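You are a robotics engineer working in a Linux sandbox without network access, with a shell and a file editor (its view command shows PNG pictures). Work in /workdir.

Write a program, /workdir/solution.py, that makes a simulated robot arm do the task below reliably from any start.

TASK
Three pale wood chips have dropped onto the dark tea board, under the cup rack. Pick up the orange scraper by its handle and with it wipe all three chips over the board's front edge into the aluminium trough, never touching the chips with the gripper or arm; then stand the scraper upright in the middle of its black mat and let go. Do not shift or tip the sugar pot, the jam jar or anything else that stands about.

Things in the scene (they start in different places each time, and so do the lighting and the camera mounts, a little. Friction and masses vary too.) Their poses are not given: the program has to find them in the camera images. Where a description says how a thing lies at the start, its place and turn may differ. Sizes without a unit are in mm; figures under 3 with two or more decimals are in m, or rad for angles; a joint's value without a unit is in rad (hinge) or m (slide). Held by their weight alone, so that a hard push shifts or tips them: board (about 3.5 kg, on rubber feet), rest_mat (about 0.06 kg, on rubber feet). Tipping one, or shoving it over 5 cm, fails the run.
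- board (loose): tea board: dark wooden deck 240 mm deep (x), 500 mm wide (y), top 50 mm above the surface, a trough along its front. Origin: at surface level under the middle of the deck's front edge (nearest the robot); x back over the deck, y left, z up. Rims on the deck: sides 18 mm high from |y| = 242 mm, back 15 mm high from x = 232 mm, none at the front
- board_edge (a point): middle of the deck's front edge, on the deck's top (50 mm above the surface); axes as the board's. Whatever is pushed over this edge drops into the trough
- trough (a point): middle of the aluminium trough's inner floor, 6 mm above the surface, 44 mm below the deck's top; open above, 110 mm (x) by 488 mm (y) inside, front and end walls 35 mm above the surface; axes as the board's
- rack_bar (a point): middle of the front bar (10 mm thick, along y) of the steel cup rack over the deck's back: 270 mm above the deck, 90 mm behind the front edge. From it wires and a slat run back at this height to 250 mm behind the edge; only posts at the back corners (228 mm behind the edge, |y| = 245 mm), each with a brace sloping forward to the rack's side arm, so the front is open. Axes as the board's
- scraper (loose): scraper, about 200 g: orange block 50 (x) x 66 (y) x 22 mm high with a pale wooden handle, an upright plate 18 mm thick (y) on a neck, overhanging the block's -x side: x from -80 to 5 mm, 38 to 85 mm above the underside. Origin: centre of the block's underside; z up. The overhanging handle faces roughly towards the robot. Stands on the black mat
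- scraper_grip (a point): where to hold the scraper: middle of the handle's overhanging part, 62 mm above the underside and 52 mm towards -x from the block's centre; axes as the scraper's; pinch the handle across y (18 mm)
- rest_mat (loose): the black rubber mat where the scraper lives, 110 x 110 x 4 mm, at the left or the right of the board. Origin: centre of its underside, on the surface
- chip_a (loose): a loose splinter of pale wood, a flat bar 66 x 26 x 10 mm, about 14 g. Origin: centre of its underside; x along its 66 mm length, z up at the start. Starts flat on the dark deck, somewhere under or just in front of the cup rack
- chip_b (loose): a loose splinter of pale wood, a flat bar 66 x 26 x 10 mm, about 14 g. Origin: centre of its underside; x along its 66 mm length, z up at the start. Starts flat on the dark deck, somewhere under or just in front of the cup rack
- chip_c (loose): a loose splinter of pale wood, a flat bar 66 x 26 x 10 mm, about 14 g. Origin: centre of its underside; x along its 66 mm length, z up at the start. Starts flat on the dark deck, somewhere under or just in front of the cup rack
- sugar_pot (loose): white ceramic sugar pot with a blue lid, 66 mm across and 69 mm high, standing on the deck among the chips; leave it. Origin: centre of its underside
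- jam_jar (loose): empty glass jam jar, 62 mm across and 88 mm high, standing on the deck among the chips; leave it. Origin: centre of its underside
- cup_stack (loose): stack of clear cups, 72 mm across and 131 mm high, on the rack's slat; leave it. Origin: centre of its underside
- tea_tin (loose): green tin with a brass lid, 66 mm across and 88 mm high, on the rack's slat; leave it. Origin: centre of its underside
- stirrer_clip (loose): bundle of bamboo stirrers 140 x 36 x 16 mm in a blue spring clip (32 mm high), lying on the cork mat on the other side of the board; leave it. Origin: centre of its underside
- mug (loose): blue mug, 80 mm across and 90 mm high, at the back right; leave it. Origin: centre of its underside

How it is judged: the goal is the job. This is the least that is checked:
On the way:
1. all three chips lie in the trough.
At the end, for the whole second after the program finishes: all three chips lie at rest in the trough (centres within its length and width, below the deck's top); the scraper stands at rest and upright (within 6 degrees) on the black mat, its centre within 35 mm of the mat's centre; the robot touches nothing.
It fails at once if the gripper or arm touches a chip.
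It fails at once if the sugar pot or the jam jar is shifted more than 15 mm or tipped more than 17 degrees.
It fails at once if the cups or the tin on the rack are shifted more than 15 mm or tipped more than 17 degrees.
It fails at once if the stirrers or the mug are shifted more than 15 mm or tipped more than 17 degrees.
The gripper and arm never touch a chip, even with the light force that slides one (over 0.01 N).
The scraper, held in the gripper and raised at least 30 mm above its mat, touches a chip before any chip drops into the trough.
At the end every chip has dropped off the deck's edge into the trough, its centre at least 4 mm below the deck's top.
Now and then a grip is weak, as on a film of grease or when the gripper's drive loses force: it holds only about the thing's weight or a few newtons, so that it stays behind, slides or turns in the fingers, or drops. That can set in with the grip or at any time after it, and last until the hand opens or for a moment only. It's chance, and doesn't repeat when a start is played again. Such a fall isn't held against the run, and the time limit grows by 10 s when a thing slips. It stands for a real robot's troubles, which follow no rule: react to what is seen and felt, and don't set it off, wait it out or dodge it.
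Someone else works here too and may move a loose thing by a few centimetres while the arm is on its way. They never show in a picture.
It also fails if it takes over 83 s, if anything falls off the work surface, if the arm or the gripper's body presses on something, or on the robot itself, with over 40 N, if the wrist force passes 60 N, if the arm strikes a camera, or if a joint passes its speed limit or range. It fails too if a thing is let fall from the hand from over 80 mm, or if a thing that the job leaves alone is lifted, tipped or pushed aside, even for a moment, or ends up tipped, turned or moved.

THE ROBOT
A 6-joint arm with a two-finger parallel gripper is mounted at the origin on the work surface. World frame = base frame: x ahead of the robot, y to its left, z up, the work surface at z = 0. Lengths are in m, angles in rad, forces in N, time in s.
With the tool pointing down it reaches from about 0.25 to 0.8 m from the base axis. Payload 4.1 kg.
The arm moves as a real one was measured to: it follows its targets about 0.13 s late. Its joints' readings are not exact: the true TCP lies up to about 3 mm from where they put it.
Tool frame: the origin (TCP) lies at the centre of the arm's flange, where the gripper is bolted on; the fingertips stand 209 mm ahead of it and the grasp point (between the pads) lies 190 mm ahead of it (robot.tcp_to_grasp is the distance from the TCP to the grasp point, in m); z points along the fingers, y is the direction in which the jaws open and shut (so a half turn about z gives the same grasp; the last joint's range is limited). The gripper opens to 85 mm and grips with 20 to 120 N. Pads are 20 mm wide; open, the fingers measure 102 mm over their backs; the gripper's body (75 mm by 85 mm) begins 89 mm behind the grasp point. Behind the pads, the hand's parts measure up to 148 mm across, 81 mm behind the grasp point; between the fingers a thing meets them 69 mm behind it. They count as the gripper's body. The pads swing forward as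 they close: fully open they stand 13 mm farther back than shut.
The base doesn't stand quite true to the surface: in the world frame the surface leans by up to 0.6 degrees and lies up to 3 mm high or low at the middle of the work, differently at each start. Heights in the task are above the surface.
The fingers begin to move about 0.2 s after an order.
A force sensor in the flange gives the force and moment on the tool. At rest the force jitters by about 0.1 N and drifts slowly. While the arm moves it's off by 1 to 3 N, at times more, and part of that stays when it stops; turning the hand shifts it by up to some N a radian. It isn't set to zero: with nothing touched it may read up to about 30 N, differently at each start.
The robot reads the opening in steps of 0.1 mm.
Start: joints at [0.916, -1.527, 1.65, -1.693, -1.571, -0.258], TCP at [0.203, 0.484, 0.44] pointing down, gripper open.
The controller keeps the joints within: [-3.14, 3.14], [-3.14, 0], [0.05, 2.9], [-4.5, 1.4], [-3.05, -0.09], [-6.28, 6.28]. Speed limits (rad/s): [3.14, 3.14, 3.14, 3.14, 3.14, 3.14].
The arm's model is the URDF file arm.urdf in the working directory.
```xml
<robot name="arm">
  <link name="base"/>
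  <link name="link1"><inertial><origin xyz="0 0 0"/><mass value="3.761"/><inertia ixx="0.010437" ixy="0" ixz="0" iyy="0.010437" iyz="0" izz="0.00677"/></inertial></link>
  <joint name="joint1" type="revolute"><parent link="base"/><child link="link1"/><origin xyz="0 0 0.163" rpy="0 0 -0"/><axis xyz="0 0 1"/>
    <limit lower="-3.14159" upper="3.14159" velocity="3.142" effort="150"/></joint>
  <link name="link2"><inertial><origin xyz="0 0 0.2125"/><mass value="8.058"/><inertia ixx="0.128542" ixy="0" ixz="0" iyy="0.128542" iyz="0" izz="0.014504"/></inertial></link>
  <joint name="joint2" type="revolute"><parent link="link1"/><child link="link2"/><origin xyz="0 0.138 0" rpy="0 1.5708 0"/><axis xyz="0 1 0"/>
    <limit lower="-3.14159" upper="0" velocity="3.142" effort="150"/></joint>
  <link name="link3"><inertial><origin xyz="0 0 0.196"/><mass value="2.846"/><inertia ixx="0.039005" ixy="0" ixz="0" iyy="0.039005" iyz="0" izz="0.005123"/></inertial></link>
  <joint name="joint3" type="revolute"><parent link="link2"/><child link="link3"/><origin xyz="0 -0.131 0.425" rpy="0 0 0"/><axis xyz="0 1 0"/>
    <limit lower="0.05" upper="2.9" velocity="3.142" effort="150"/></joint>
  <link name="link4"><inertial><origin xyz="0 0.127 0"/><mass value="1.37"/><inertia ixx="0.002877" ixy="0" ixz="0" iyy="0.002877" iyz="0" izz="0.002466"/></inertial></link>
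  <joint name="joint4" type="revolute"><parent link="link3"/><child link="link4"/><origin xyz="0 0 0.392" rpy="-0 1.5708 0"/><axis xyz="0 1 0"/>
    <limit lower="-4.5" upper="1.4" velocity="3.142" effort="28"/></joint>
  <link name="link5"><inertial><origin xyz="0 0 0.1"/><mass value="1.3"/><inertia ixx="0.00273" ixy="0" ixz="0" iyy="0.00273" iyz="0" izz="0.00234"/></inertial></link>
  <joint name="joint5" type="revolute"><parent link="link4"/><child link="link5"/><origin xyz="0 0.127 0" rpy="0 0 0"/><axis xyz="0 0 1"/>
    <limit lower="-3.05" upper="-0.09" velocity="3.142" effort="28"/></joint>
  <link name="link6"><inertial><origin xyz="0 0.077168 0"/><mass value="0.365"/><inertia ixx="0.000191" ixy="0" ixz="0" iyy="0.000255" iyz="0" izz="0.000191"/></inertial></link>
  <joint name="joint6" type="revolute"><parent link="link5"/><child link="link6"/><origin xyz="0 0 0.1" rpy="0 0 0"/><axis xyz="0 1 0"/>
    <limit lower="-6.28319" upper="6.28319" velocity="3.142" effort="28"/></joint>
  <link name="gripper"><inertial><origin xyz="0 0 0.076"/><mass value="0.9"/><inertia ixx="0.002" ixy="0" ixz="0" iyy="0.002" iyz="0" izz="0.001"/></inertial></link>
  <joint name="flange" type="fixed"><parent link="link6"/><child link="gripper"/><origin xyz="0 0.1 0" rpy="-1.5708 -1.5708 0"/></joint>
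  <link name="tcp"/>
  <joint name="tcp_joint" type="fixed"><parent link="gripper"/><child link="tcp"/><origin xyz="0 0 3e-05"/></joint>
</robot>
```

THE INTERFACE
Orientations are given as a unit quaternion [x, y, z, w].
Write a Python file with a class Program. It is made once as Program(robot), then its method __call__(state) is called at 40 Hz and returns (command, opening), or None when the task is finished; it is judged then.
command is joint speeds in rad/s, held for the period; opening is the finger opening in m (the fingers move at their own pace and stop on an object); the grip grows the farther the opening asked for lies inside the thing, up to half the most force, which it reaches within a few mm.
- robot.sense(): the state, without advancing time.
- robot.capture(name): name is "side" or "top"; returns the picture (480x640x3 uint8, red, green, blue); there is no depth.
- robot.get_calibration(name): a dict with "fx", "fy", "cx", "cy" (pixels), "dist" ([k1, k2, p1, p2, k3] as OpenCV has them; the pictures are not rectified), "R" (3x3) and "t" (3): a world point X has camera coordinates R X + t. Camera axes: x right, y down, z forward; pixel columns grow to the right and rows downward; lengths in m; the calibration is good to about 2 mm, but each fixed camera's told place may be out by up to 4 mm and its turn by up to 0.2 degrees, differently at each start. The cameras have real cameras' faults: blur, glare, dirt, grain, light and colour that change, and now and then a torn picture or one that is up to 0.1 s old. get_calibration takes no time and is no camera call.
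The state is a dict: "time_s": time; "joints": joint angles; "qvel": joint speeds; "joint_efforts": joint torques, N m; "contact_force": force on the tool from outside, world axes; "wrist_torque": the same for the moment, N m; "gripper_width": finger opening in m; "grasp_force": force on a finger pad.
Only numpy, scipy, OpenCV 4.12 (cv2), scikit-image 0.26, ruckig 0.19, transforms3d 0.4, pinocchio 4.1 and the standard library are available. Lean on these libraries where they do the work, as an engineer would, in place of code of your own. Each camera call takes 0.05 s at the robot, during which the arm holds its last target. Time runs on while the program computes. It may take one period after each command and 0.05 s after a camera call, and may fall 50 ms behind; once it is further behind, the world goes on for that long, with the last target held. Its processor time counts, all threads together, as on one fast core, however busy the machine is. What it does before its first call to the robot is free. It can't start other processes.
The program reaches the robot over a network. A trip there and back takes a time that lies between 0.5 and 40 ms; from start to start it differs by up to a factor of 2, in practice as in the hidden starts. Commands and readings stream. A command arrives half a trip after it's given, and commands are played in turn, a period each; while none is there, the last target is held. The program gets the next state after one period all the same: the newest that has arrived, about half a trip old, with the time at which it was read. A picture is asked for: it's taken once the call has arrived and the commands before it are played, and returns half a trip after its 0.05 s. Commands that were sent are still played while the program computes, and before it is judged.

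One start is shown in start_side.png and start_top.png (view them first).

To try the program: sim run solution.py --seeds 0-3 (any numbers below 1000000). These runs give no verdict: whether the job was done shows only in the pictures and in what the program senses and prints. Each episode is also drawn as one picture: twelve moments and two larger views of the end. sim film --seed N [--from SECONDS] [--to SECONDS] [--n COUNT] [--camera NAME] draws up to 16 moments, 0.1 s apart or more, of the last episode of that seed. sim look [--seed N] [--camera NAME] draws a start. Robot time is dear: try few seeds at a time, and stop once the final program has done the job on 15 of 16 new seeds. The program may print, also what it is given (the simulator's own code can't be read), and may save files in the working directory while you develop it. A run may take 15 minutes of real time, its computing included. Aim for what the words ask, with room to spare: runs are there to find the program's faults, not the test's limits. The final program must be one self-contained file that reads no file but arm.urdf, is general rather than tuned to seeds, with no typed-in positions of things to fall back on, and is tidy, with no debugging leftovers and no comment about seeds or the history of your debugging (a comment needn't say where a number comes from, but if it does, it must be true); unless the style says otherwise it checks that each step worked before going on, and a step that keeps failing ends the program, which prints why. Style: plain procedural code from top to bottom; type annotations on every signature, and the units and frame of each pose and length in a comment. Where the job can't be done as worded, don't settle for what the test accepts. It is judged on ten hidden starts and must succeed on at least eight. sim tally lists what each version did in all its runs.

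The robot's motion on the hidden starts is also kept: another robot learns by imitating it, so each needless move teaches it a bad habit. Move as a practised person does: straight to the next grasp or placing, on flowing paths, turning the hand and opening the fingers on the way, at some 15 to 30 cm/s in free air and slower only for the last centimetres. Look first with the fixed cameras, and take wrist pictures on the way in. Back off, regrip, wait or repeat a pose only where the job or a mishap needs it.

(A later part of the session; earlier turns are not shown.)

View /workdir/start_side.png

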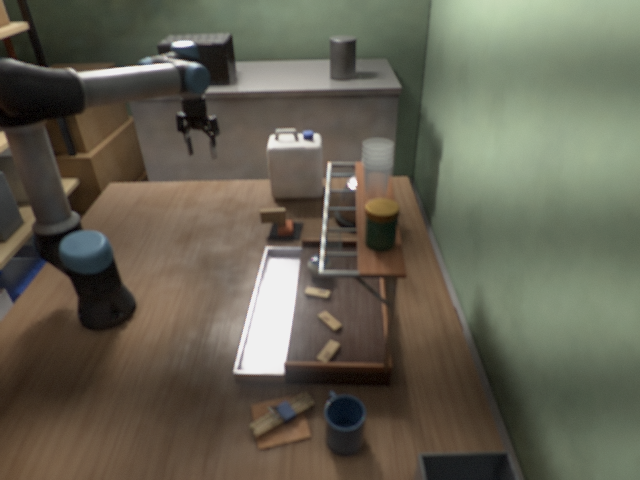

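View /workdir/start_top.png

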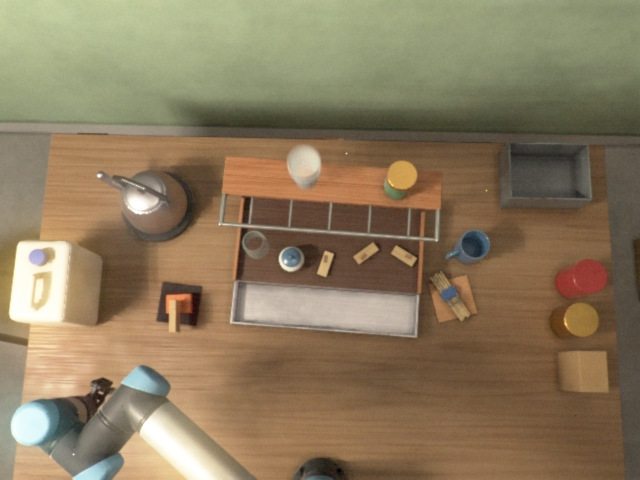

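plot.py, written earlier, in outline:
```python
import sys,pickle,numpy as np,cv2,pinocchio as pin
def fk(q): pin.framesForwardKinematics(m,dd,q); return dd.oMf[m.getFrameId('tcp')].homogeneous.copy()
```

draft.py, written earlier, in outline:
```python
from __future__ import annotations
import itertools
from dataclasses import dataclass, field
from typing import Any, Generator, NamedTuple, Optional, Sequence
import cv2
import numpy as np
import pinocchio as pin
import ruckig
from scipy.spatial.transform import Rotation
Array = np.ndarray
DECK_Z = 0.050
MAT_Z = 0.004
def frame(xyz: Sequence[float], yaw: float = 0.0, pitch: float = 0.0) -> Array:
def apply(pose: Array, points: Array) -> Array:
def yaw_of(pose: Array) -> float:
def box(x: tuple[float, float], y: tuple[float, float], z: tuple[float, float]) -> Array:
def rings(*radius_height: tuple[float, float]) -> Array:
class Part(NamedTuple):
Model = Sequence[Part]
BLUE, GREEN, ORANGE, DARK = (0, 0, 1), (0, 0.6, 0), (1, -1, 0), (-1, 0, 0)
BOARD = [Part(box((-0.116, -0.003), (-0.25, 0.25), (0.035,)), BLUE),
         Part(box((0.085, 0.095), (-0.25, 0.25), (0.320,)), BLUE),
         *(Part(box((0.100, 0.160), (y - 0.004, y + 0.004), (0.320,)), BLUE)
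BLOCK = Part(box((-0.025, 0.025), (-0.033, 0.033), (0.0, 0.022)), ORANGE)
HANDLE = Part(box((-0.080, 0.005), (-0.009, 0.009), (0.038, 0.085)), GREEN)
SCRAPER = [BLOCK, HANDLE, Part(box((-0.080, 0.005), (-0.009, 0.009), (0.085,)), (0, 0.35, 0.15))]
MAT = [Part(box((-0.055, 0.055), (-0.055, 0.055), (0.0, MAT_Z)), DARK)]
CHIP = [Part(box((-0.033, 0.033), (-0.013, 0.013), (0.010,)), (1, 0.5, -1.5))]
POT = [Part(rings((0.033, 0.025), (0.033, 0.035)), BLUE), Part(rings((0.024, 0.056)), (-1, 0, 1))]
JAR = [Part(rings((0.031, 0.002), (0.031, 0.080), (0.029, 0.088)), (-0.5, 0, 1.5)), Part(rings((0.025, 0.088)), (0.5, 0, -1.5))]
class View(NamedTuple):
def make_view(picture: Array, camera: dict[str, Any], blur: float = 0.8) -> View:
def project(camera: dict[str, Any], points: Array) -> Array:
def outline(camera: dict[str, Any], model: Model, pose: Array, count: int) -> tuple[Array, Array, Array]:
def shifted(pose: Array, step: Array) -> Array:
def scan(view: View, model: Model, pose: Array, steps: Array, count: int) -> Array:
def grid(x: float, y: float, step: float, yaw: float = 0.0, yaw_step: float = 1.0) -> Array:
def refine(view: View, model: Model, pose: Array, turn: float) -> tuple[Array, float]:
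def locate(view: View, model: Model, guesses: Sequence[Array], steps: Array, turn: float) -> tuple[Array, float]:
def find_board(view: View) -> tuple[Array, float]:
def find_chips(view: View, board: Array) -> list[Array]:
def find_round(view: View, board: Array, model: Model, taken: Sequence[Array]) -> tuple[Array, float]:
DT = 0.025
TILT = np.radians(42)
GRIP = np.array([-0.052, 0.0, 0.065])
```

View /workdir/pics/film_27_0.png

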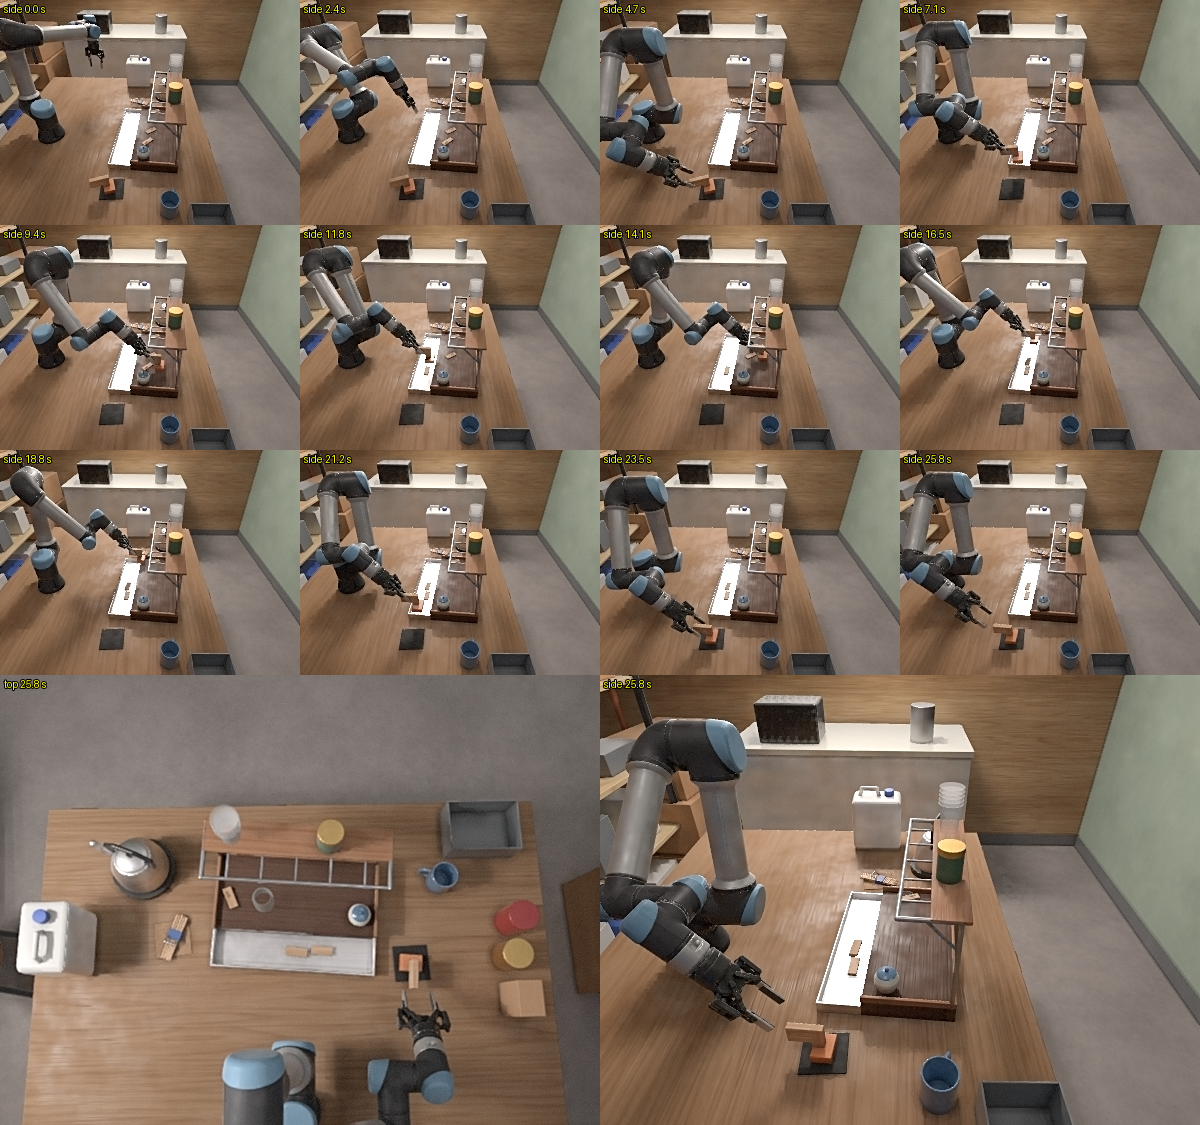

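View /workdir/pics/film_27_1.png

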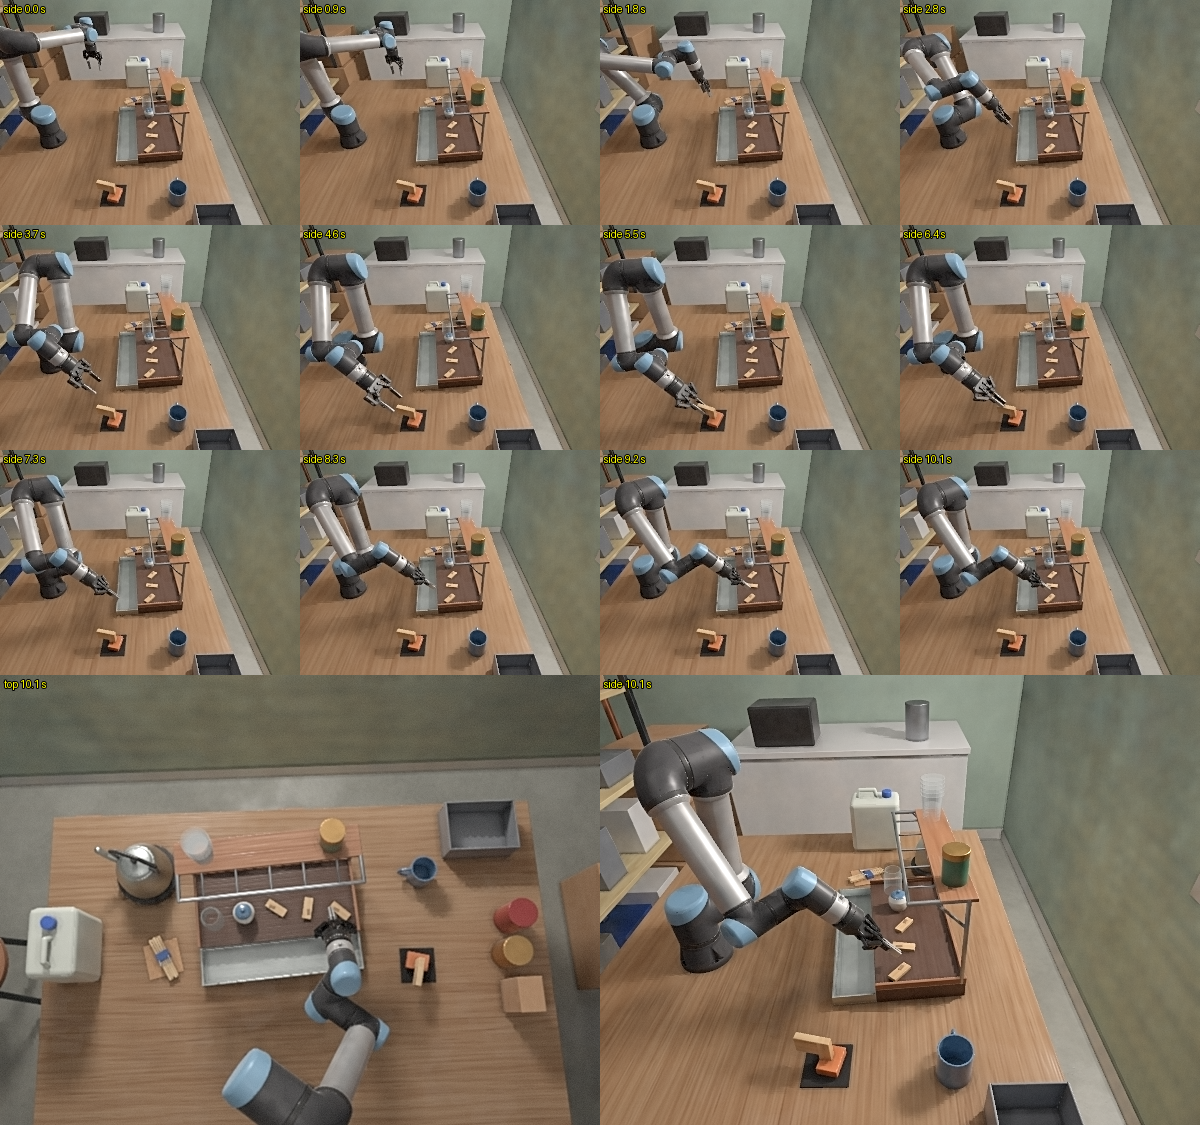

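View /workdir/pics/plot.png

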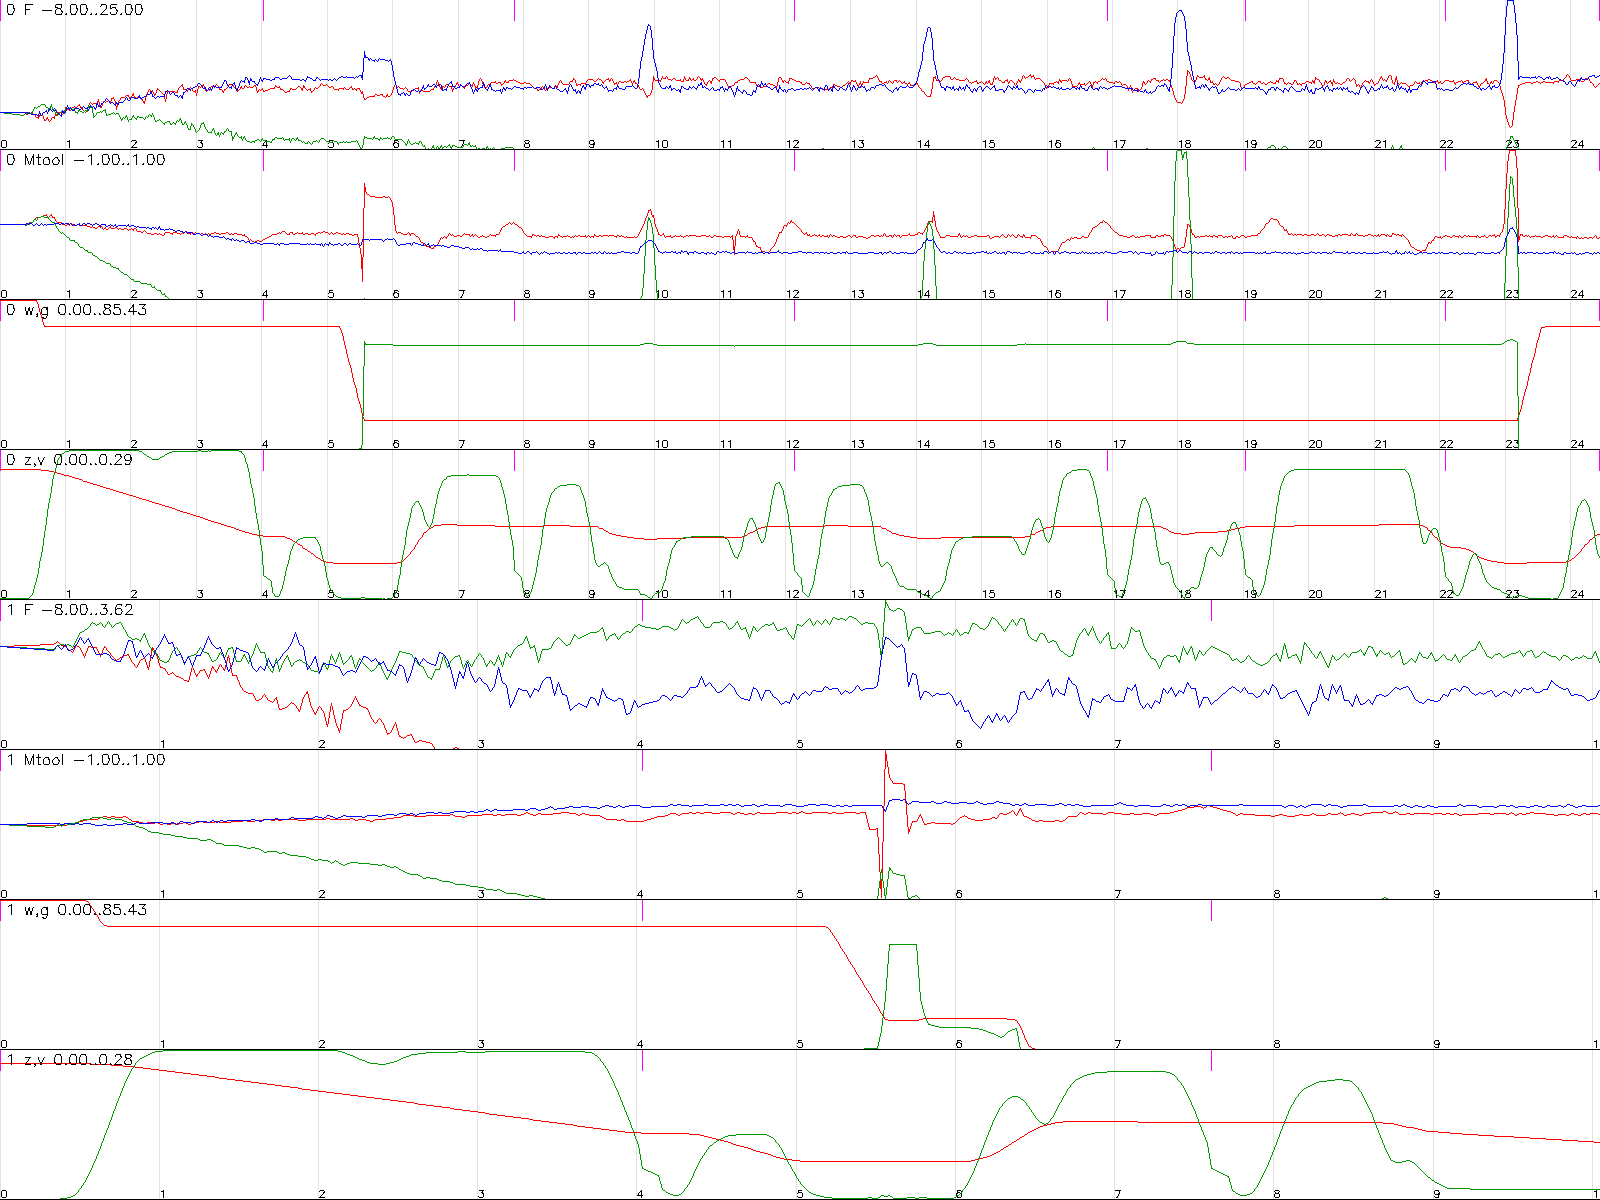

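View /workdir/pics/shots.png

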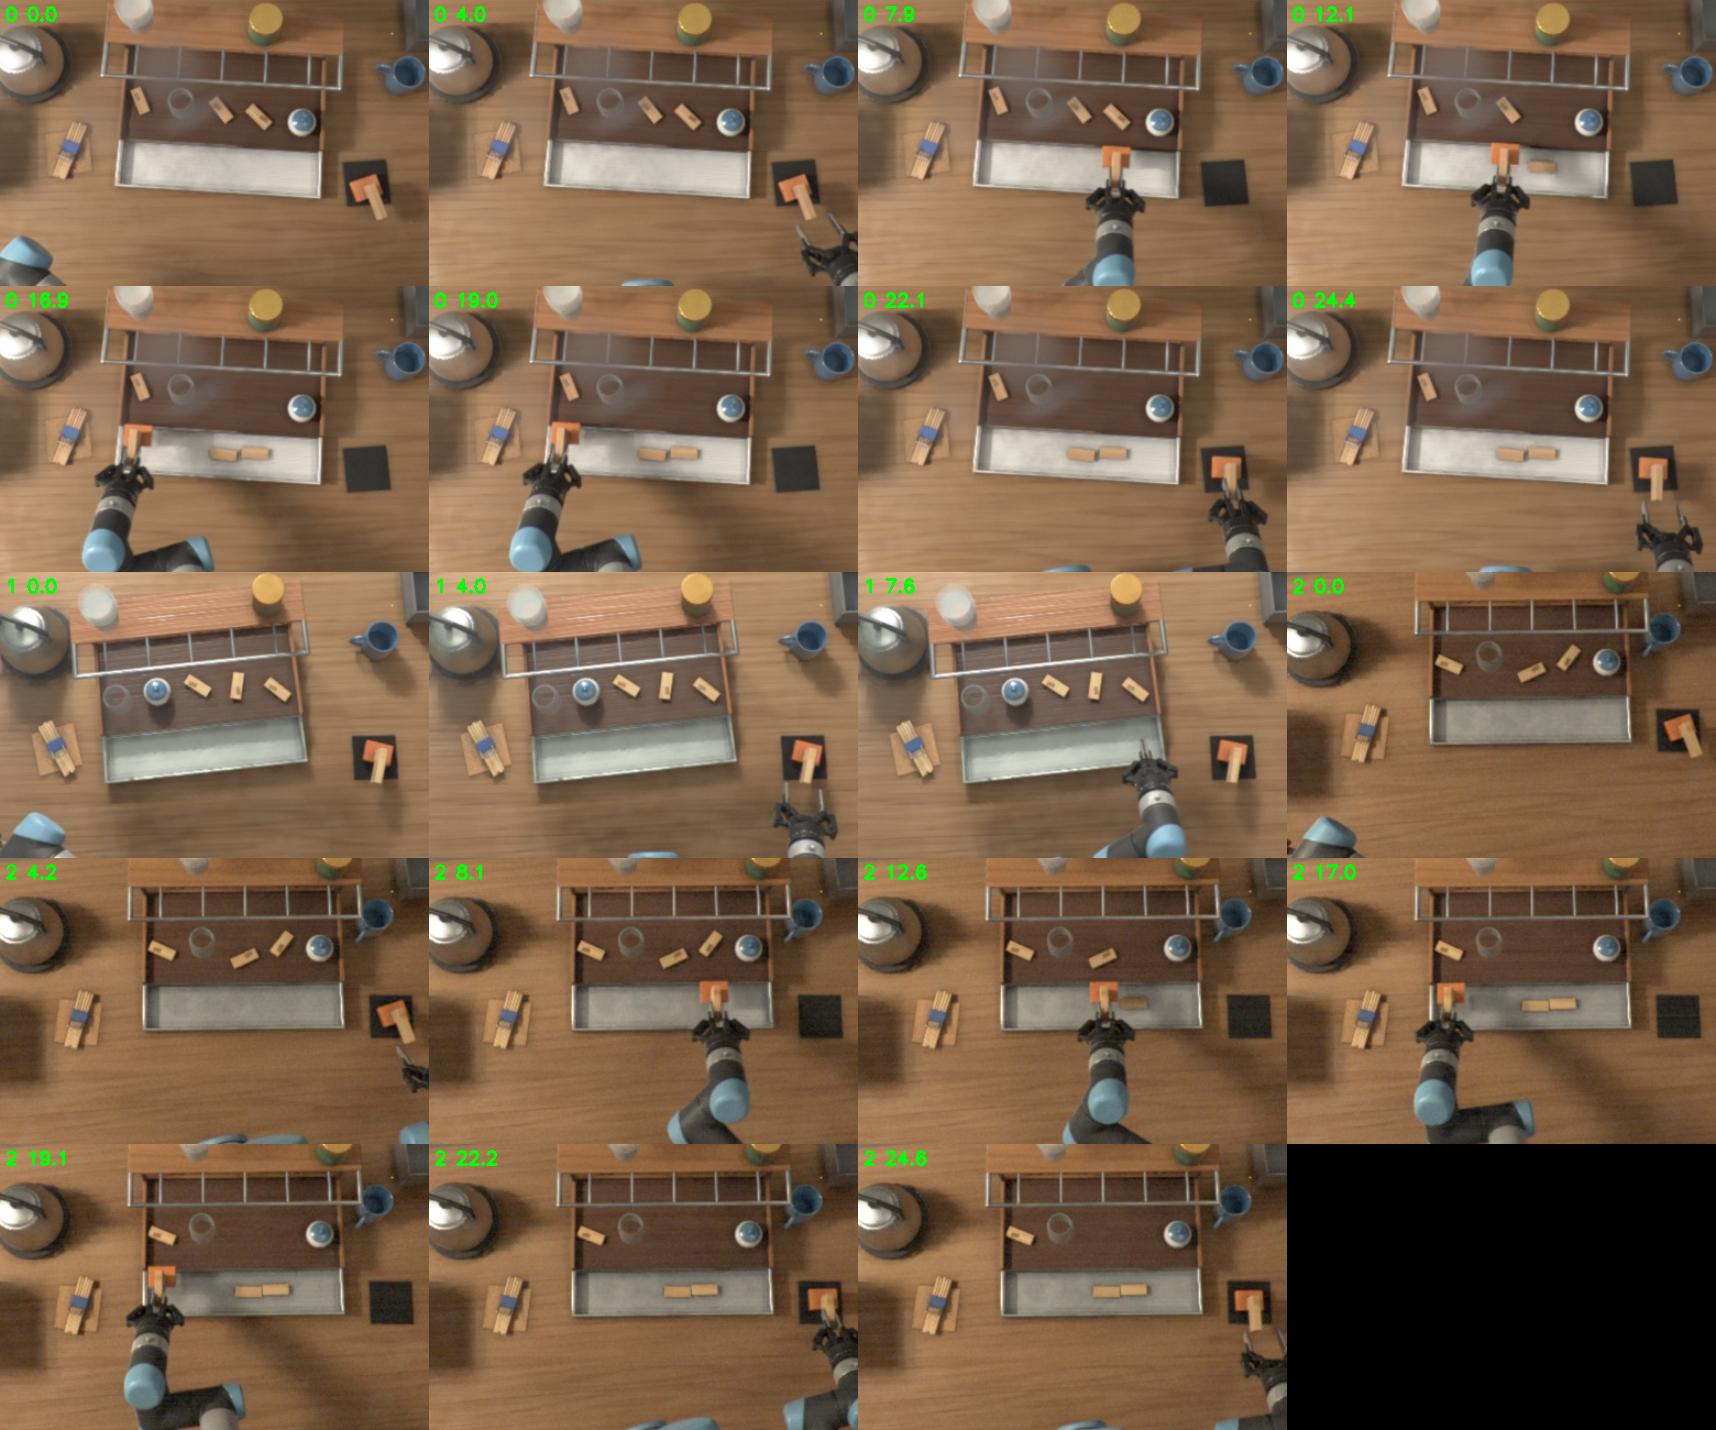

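```bash
cd /workdir; sim film --seed 0 --from 10.8 --to 11.6 --n 9 --camera side; python3 - <<'E'
from plot import *
np.set_printoptions(precision=3,suppress=True,linewidth=200)
for s,a,b in((0,9.6,10.3),(0,11.0,11.45),(1,5.4,6.6)):
    d=load(s); i=np.where((d['t']>a)&(d['t']<b))[0]
    M=np.einsum('nji,nj->ni',d['T'][:,:3,:3],d['wrist_torque'])
    print(np.c_[d['t'],d['p'],d['contact_force'],M,d['gripper_width']*1000,d['grasp_force']][i])
E
```

```text
picture: /workdir/pics/part_0_0.png
[[  9.617   0.608  -0.1     0.119  14.392   4.566 -17.584   0.001  -1.705  -0.012  16.308  59.216]
 [  9.642   0.608  -0.1     0.118  14.605   4.145 -17.608   0.009  -1.678  -0.026  16.308  59.217]
 [  9.667   0.608  -0.1     0.118  13.581   4.083 -17.431   0.006  -1.693  -0.021  16.308  59.217]
 [  9.692   0.608  -0.1     0.118  14.39    4.676 -17.766   0.017  -1.669  -0.02   16.308  59.217]
 [  9.717   0.608  -0.1     0.117  13.786   4.431 -17.967   0.007  -1.681  -0.03   16.308  59.217]
 [  9.742   0.608  -0.1     0.117  13.644   4.71  -17.718   0.015  -1.697  -0.036  16.308  59.216]
 [  9.767   0.608  -0.1     0.116  13.011   4.728 -15.167   0.055  -1.261   0.011  16.308  59.59 ]
 [  9.792   0.608  -0.1     0.116  12.565   4.784 -12.562   0.086  -0.871   0.066  16.308  59.881]
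 [  9.817   0.609  -0.1     0.116  12.602   4.778 -10.501   0.141  -0.55    0.077  16.308  60.099]
 [  9.842   0.609  -0.1     0.116  12.08    4.613  -7.821   0.194  -0.187   0.1    16.308  60.317]
 [  9.867   0.609  -0.1     0.115  11.32    4.91   -6.492   0.263   0.131   0.124  16.308  60.527]
 [  9.892   0.609  -0.1     0.115  10.733   4.708  -4.681   0.297   0.383   0.138  16.308  60.668]
 [  9.917   0.609  -0.1     0.115  11.052   5.212  -3.871   0.365   0.487   0.151  16.308  60.729]
 [  9.942   0.609  -0.1     0.115  11.38    5.264  -4.359   0.372   0.455   0.148  16.308  60.718]
 [  9.967   0.609  -0.1     0.115  12.654   4.764  -7.498   0.291   0.338   0.129  16.308  60.403]
 [  9.992   0.609  -0.1     0.115  15.437   5.229 -11.115   0.297   0.193   0.115  16.308  59.853]
 [ 10.017   0.609  -0.1     0.116  14.566   4.704 -12.589   0.157  -0.254   0.095  16.308  59.743]
 [ 10.042   0.609  -0.1     0.116  14.419   4.982 -14.625   0.107  -0.821   0.038  16.308  59.589]
 [ 10.067   0.609  -0.1     0.116  14.532   4.722 -16.512   0.05   -1.337   0.001  16.308  59.428]
 [ 10.092   0.608  -0.1     0.116  14.248   4.929 -17.577   0.03   -1.724  -0.019  16.308  59.326]
 [ 10.117   0.608  -0.1     0.117  15.292   4.864 -17.885   0.047  -1.633  -0.028  16.308  59.329]
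 [ 10.142   0.607  -0.1     0.117  14.882   5.307 -17.951   0.059  -1.598  -0.022  16.308  59.328]
 [ 10.167   0.607  -0.1     0.117  14.829   5.206 -17.974  -0.002  -1.566  -0.008  16.308  59.328]
 [ 10.192   0.606  -0.1     0.117  15.296   5.34  -17.56    0.015  -1.543  -0.015  16.308  59.328]
 [ 10.217   0.604  -0.1     0.117  14.686   4.597 -18.1     0.012  -1.551  -0.019  16.308  59.328]
 [ 10.242   0.602  -0.1     0.118  14.602   5.35  -17.41    0.029  -1.588  -0.022  16.308  59.328]
 [ 10.267   0.6    -0.099   0.118  14.513   4.59  -18.503  -0.     -1.621  -0.006  16.308  59.328]
 [ 10.292   0.598  -0.099   0.118  14.905   4.497 -17.882   0.025  -1.638  -0.012  16.308  59.329]]
[[ 11.017   0.512  -0.092   0.118  14.744   4.315 -17.856   0.014  -1.679  -0.014  16.308  59.298]
 [ 11.042   0.509  -0.092   0.118  14.666   4.345 -17.644   0.008  -1.663   0.001  16.308  59.298]
 [ 11.067   0.506  -0.092   0.118  14.655   4.952 -18.586   0.012  -1.682  -0.011  16.308  59.298]
 [ 11.092   0.503  -0.092   0.118  14.479   4.211 -18.044   0.015  -1.693  -0.008  16.308  59.298]
 [ 11.117   0.501  -0.091   0.118  13.439   4.102 -18.345   0.013  -1.708  -0.015  16.308  59.298]
 [ 11.142   0.498  -0.091   0.118  12.977   4.642 -17.632   0.014  -1.752  -0.019  16.308  59.299]
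 [ 11.167   0.495  -0.091   0.118  12.944   4.622 -17.493   0.007  -1.644  -0.037  16.308  59.276]
 [ 11.192   0.493  -0.091   0.118  13.434   5.237 -18.353   0.029  -1.72   -0.011  16.308  59.327]
 [ 11.217   0.491  -0.091   0.118  13.471   4.825 -19.759  -0.219  -1.544  -0.002  16.308  58.932]
 [ 11.242   0.489  -0.09    0.118  13.945   4.949 -19.055   0.001  -1.82   -0.024  16.308  59.344]
 [ 11.267   0.487  -0.09    0.118  14.073   4.824 -17.49    0.056  -1.634  -0.025  16.308  59.292]
 [ 11.292   0.485  -0.09    0.119  14.403   4.615 -18.367   0.111  -1.681  -0.022  16.308  59.443]
 [ 11.317   0.483  -0.09    0.12   14.67    4.059 -18.701   0.023  -1.63   -0.013  16.308  59.504]
 [ 11.342   0.48   -0.09    0.12   14.672   5.273 -19.068   0.016  -1.679  -0.021  16.308  59.502]
 [ 11.367   0.478  -0.09    0.122  14.662   4.279 -18.374   0.014  -1.631  -0.023  16.308  59.501]
 [ 11.392   0.475  -0.089   0.123  15.101   4.505 -18.587   0.011  -1.641  -0.027  16.308  59.502]
 [ 11.417   0.472  -0.089   0.124  14.903   3.495 -19.413   0.028  -1.656  -0.009  16.308  59.502]
 [ 11.442   0.469  -0.089   0.126  14.643   3.975 -19.428   0.006  -1.665  -0.017  16.308  59.503]]
[[  5.408   0.373  -0.364   0.069 -10.365 -11.602  -9.507  -0.053  -1.219   0.276  39.096   0.   ]
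 [  5.433   0.373  -0.364   0.069 -10.07  -11.479  -9.347  -0.052  -1.2     0.28   35.316   0.   ]
 [  5.458   0.373  -0.364   0.069 -10.925 -11.576  -9.348  -0.277  -1.268   0.282  31.644   0.494]
 [  5.483   0.373  -0.364   0.069 -11.361 -11.552  -9.311  -0.288  -1.283   0.278  27.864   0.358]
 [  5.508   0.373  -0.364   0.069 -11.137 -12.037  -9.083  -0.267  -1.285   0.283  24.084   0.298]
 [  5.533   0.373  -0.364   0.069 -11.126 -14.281  -6.795  -1.202  -0.63    0.277  20.412  10.479]
 [  5.558   0.373  -0.364   0.069 -13.54   -9.724  -5.308   1.152  -1.368   0.195  16.956  29.502]
 [  5.583   0.373  -0.364   0.069 -11.135 -10.467  -5.516   0.418  -0.606   0.351  16.2    60.171]
 [  5.608   0.373  -0.364   0.069 -11.437 -10.603  -5.783   0.335  -0.677   0.353  16.2    60.175]
 [  5.633   0.373  -0.364   0.069 -10.999 -10.391  -6.099   0.341  -0.7     0.356  16.2    60.157]
 [  5.658   0.373  -0.364   0.069 -11.696 -10.5    -5.868   0.332  -0.704   0.349  16.2    60.155]
 [  5.683   0.373  -0.364   0.069 -11.393 -10.696  -6.177   0.324  -0.711   0.353  16.2    60.152]
 [  5.708   0.373  -0.364   0.069 -11.47  -12.874  -9.128  -0.34   -1.092   0.286  16.2    59.813]
 [  5.733   0.373  -0.364   0.069 -10.858 -12.046  -8.13   -0.177  -0.986   0.335  16.2    59.957]
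 [  5.758   0.373  -0.364   0.069 -11.064 -11.907  -8.264  -0.182  -0.983   0.334  16.2    59.985]
 [  5.783   0.373  -0.364   0.069  -9.746 -11.896 -10.142  -0.082  -1.174   0.314  17.172  29.088]
 [  5.808   0.373  -0.364   0.069 -10.562 -12.374  -9.551  -0.222  -1.118   0.321  17.388  19.878]
 [  5.833   0.373  -0.364   0.069 -10.297 -12.369  -9.627  -0.203  -1.153   0.317  17.604  14.088]
 [  5.858   0.373  -0.364   0.069 -10.143 -12.293  -9.934  -0.188  -1.147   0.326  17.604  13.233]
 [  5.883   0.373  -0.364   0.069 -10.389 -12.162  -9.714  -0.198  -1.124   0.308  17.604  12.776]
 [  5.908   0.373  -0.364   0.069 -10.302 -12.199  -9.799  -0.202  -1.131   0.305  17.604  12.434]
 [  5.933   0.373  -0.364   0.069 -10.192 -12.456  -9.781  -0.205  -1.124   0.326  17.604  12.4  ]
 [  5.958   0.373  -0.364   0.069 -10.153 -12.228  -9.592  -0.207  -1.141   0.32   17.604  12.36 ]
 [  5.983   0.373  -0.364   0.069 -10.377 -12.469  -9.944  -0.212  -1.179   0.306  17.604  12.314]
 [  6.008   0.373  -0.364   0.069 -10.088 -12.053 -10.618  -0.171  -1.222   0.306  17.604  12.282]
 [  6.033   0.373  -0.364   0.069 -10.081 -12.495 -10.286  -0.126  -1.24    0.317  17.604  12.256]
 [  6.058   0.373  -0.364   0.069  -9.774 -12.29  -11.145  -0.094  -1.328   0.317  17.604  12.189]
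 [  6.083   0.373  -0.364   0.07   -9.569 -12.301 -11.059  -0.14   -1.362   0.309  17.604  12.054]
 [  6.108   0.373  -0.364   0.071 -10.36  -11.52  -11.847  -0.151  -1.395   0.307  17.604  11.821]
 [  6.133   0.373  -0.364   0.072  -9.757 -11.599 -12.118  -0.164  -1.401   0.332  17.604  11.474]
 [  6.158   0.373  -0.364   0.074  -9.653 -11.914 -12.414  -0.159  -1.414   0.303  17.604  10.987]
 [  6.183   0.373  -0.364   0.076 -10.112 -12.052 -11.925  -0.147  -1.413   0.299  17.604  10.425]
 [  6.208   0.373  -0.364   0.079 -10.288 -11.702 -11.417  -0.151  -1.407   0.299  17.604   9.693]
 [  6.233   0.373  -0.364   0.082 -10.287 -11.081 -11.928  -0.121  -1.413   0.301  17.604   8.755]
 [  6.258   0.373  -0.364   0.086 -10.27  -11.288 -11.301  -0.131  -1.385   0.329  17.604   7.519]
 [  6.283   0.373  -0.364   0.09  -10.197 -11.705 -11.781  -0.069  -1.349   0.315  17.604   6.586]
 [  6.308   0.373  -0.364   0.095  -9.736 -12.159 -11.434  -0.075  -1.335   0.308  17.496   7.582]
 [  6.333   0.373  -0.364   0.099 -10.43  -11.708 -11.975  -0.066  -1.327   0.306  17.172  10.038]
 [  6.358   0.373  -0.364   0.104  -9.863 -11.215 -11.529  -0.029  -1.312   0.279  16.956  11.324]
 [  6.383   0.373  -0.364   0.109 -10.52  -11.686 -11.175  -0.093  -1.31    0.288  16.308  11.744]
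 [  6.408   0.373  -0.364   0.113  -9.618 -11.154  -9.655  -0.005  -1.209   0.281  13.176   0.   ]
 [  6.433   0.373  -0.363   0.118  -9.533 -11.268  -9.549  -0.113  -1.197   0.304   7.128   0.   ]
 [  6.458   0.374  -0.363   0.122 -10.562 -12.505 -10.174  -0.12   -1.167   0.279   1.728   0.   ]
 [  6.483   0.374  -0.362   0.126 -10.161 -12.79  -10.032  -0.165  -1.139   0.279   0.324   0.   ]
 [  6.508   0.374  -0.361   0.13   -9.981 -12.953  -9.314  -0.169  -1.145   0.288   0.      0.   ]
 [  6.533   0.375  -0.359   0.133 -10.458 -12.333  -9.533  -0.16   -1.125   0.291   0.      0.   ]
 [  6.558   0.375  -0.357   0.136 -10.383 -12.415  -9.113  -0.177  -1.112   0.29    0.      0.   ]
 [  6.583   0.376  -0.354   0.138 -11.089 -13.066  -8.586  -0.172  -1.153   0.282   0.      0.   ]]
```

View /workdir/pics/part_0_0.png

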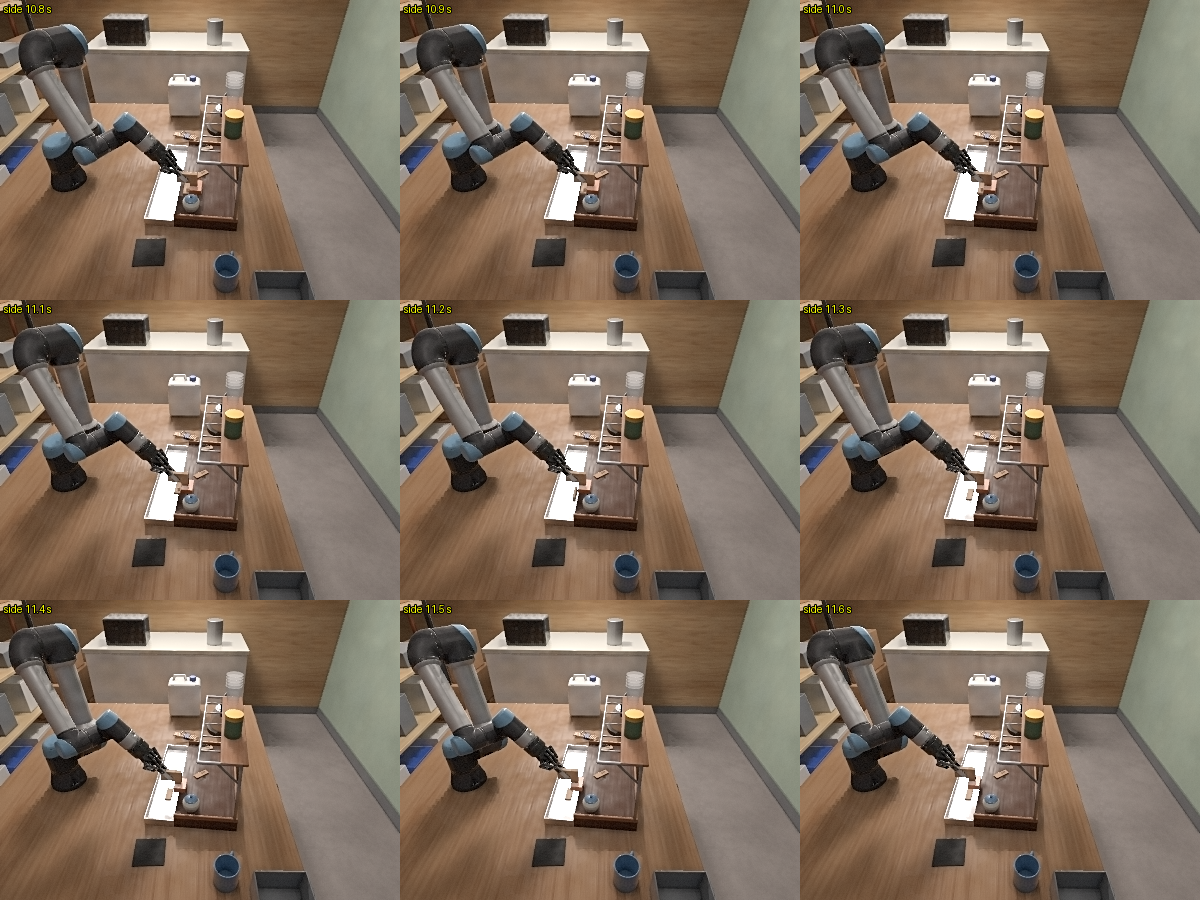

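```bash
cd /workdir; cat > t3.py <<'E'
import pickle,numpy as np,cv2
for s in range(24):
    d=pickle.load(open(f'data/s{s}.pkl','rb'))
    for cam in('top','side'):
        g=[cv2.GaussianBlur(i[...,1].astype(np.float32),(0,0),1) for i in d[cam]]; g=[i/i.mean()*100 for i in g]
        med=np.median(g,0)
        for k in range(3):
            e=np.abs(g[k]-med).mean(1)
            if e.max()>2.5:
                r=np.where(e>.5*e.max())[0]; a,b=r.min(),r.max()+1
                sh=min(range(-30,31),key=lambda x:np.abs(np.roll(g[k][a:b],x,1)-med[a:b])[:,40:-40].mean())
                print(s,cam,k,e.max().round(1),a,b,sh)
from draft import *
model=pin.buildModelFromUrdf('arm.urdf')
arm=Arm(None,model,model.createData(),None,np.array([0.916,-1.527,1.65,-1.693,-1.571,-0.258]),flange=frame((0,0,-.19)))
if abs(hand_at(arm,arm.joints)[3])>np.pi/2: arm.flange=frame((0,0,-.19),np.pi)
q0=arm.joints.copy();h0=hand_at(arm,q0)
np.set_printoptions(precision=2,suppress=True)
for g in([.42,0,.14,0],[.39,0,.071,0],[.39,.1,.071,0],[.39,-.1,.071,0],[.34,0,.123,0],[.34,.1,.123,.1],[.34,-.1,.123,-.1],[.34,.2,.123,.3],[.3,.35,.12,.4],[.3,-.35,.12,-.4]):
    arm.joints=q0.copy(); h1=np.array([*g,TILT]); via=np.array([.45,(g[1]+.48)/2,.2,.5,.35])
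    for a,b in((h0,via),(via,h1)):
        for u in np.linspace(0,1,100): arm.joints=solve_joints(arm,a+u*(b-a))
    pin.framesForwardKinematics(model,arm.data,arm.joints)
    print(g,arm.joints,[arm.data.oMi[i].translation for i in(3,4,5,6)])
E
python3 t3.py
```

```text
1 side 2 5.2 0 480 0
2 top 0 2.5 21 480 0
2 top 1 5.5 15 476 0
4 top 0 8.8 0 480 0
4 top 2 2.6 21 480 0
4 side 0 4.4 32 470 0
4 side 1 4.4 3 480 0
4 side 2 4.5 2 480 0
6 top 0 6.2 26 480 0
6 top 1 7.4 2 448 0
6 top 2 7.0 12 463 0
6 side 0 10.0 4 427 0
6 side 1 11.2 27 455 0
6 side 2 10.0 0 480 0
7 side 0 4.4 24 466 0
8 top 0 14.4 9 474 0
8 top 1 4.0 36 480 0
8 top 2 4.1 0 454 0
10 side 0 12.9 32 457 0
10 side 1 13.3 0 480 0
10 side 2 12.0 6 432 0
11 top 0 24.3 0 446 0
11 top 1 26.1 10 466 0
11 top 2 23.6 26 480 0
11 side 0 28.4 46 473 0
11 side 1 37.5 0 480 0
11 side 2 28.2 23 451 0
12 side 0 5.6 26 461 0
12 side 1 5.0 0 480 0
12 side 2 21.0 0 444 0
14 top 0 21.4 18 472 0
14 top 1 24.0 0 480 0
14 top 2 19.9 2 457 0
15 side 1 4.9 0 480 0
17 top 0 5.8 7 462 0
17 top 1 6.2 22 480 0
17 top 2 5.9 0 480 0
17 side 0 2.8 0 480 0
17 side 1 2.5 0 480 0
17 side 2 4.0 21 457 0
20 top 0 41.9 0 460 0
20 top 1 11.7 24 470 0
20 top 2 11.8 0 480 0
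21 side 1 2.6 0 480 0
22 top 0 2.6 32 480 0
22 top 1 30.7 0 480 0
22 top 2 2.7 9 469 0
23 side 1 2.6 26 459 0
[0.42, 0, 0.14, 0] [-0.63 -2.1   2.74 -2.84 -1.16 -0.5 ] [array([-0.17,  0.13,  0.53]), array([ 0.09, -0.05,  0.3 ]), array([0.16, 0.05, 0.3 ]), array([ 0.23, -0.  ,  0.36])]
[0.39, 0, 0.071, 0] [-0.75 -1.95  2.93 -3.13 -1.1  -0.61] [array([-0.11,  0.11,  0.56]), array([ 0.05, -0.04,  0.23]), array([0.13, 0.06, 0.23]), array([ 0.2 , -0.  ,  0.29])]
[0.39, 0.1, 0.071, 0] [-0.18 -1.67  2.87 -3.5  -1.45 -0.14] [array([-0.04,  0.01,  0.59]), array([ 0.1 , -0.01,  0.22]), array([0.12, 0.11, 0.22]), array([0.2 , 0.1 , 0.29])]
[0.39, -0.1, 0.071, 0] [-1.13 -1.98  2.86 -2.82 -0.92 -1.  ] [array([-0.07,  0.15,  0.55]), array([ 0.04, -0.07,  0.25]), array([ 0.16, -0.02,  0.25]), array([ 0.2 , -0.1 ,  0.29])]
[0.34, 0, 0.123, 0] [-1.16 -2.99  2.79 -1.71 -0.91 -1.04] [array([-0.16,  0.39,  0.23]), array([-0.01,  0.04,  0.3 ]), array([0.11, 0.09, 0.3 ]), array([ 0.15, -0.  ,  0.34])]
[0.34, 0.1, 0.123, 0.1] [-0.42 -2.53  2.87 -2.57 -1.23 -0.41] [array([-0.31,  0.15,  0.41]), array([ 0.02, -0.  ,  0.28]), array([0.08, 0.11, 0.28]), array([0.15, 0.08, 0.34])]
[0.34, -0.1, 0.123, -0.1] [-1.43 -2.73  2.77 -1.83 -0.86 -1.25] [array([-0.05,  0.39,  0.33]), array([ 0.01, -0.  ,  0.32]), array([0.13, 0.02, 0.32]), array([ 0.15, -0.08,  0.34])]
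[0.34, 0.2, 0.123, 0.3] [ 0.05 -2.07  2.81 -3.03 -1.41 -0.18] [array([-0.2 , -0.  ,  0.54]), array([0.09, 0.01, 0.27]), array([0.08, 0.14, 0.27]), array([0.15, 0.14, 0.34])]
[0.3, 0.35, 0.12, 0.4] [ 0.69 -1.66  2.6  -3.22 -1.76  0.22] [array([-0.03, -0.02,  0.59]), array([0.14, 0.13, 0.27]), array([0.06, 0.23, 0.27]), array([0.12, 0.27, 0.34])]
[0.3, -0.35, 0.12, -0.4] [-1.62 -1.84  2.59 -2.62 -0.89 -1.11] [array([0.01, 0.11, 0.57]), array([-0.  , -0.17,  0.31]), array([ 0.13, -0.18,  0.31]), array([ 0.12, -0.27,  0.34])]
```

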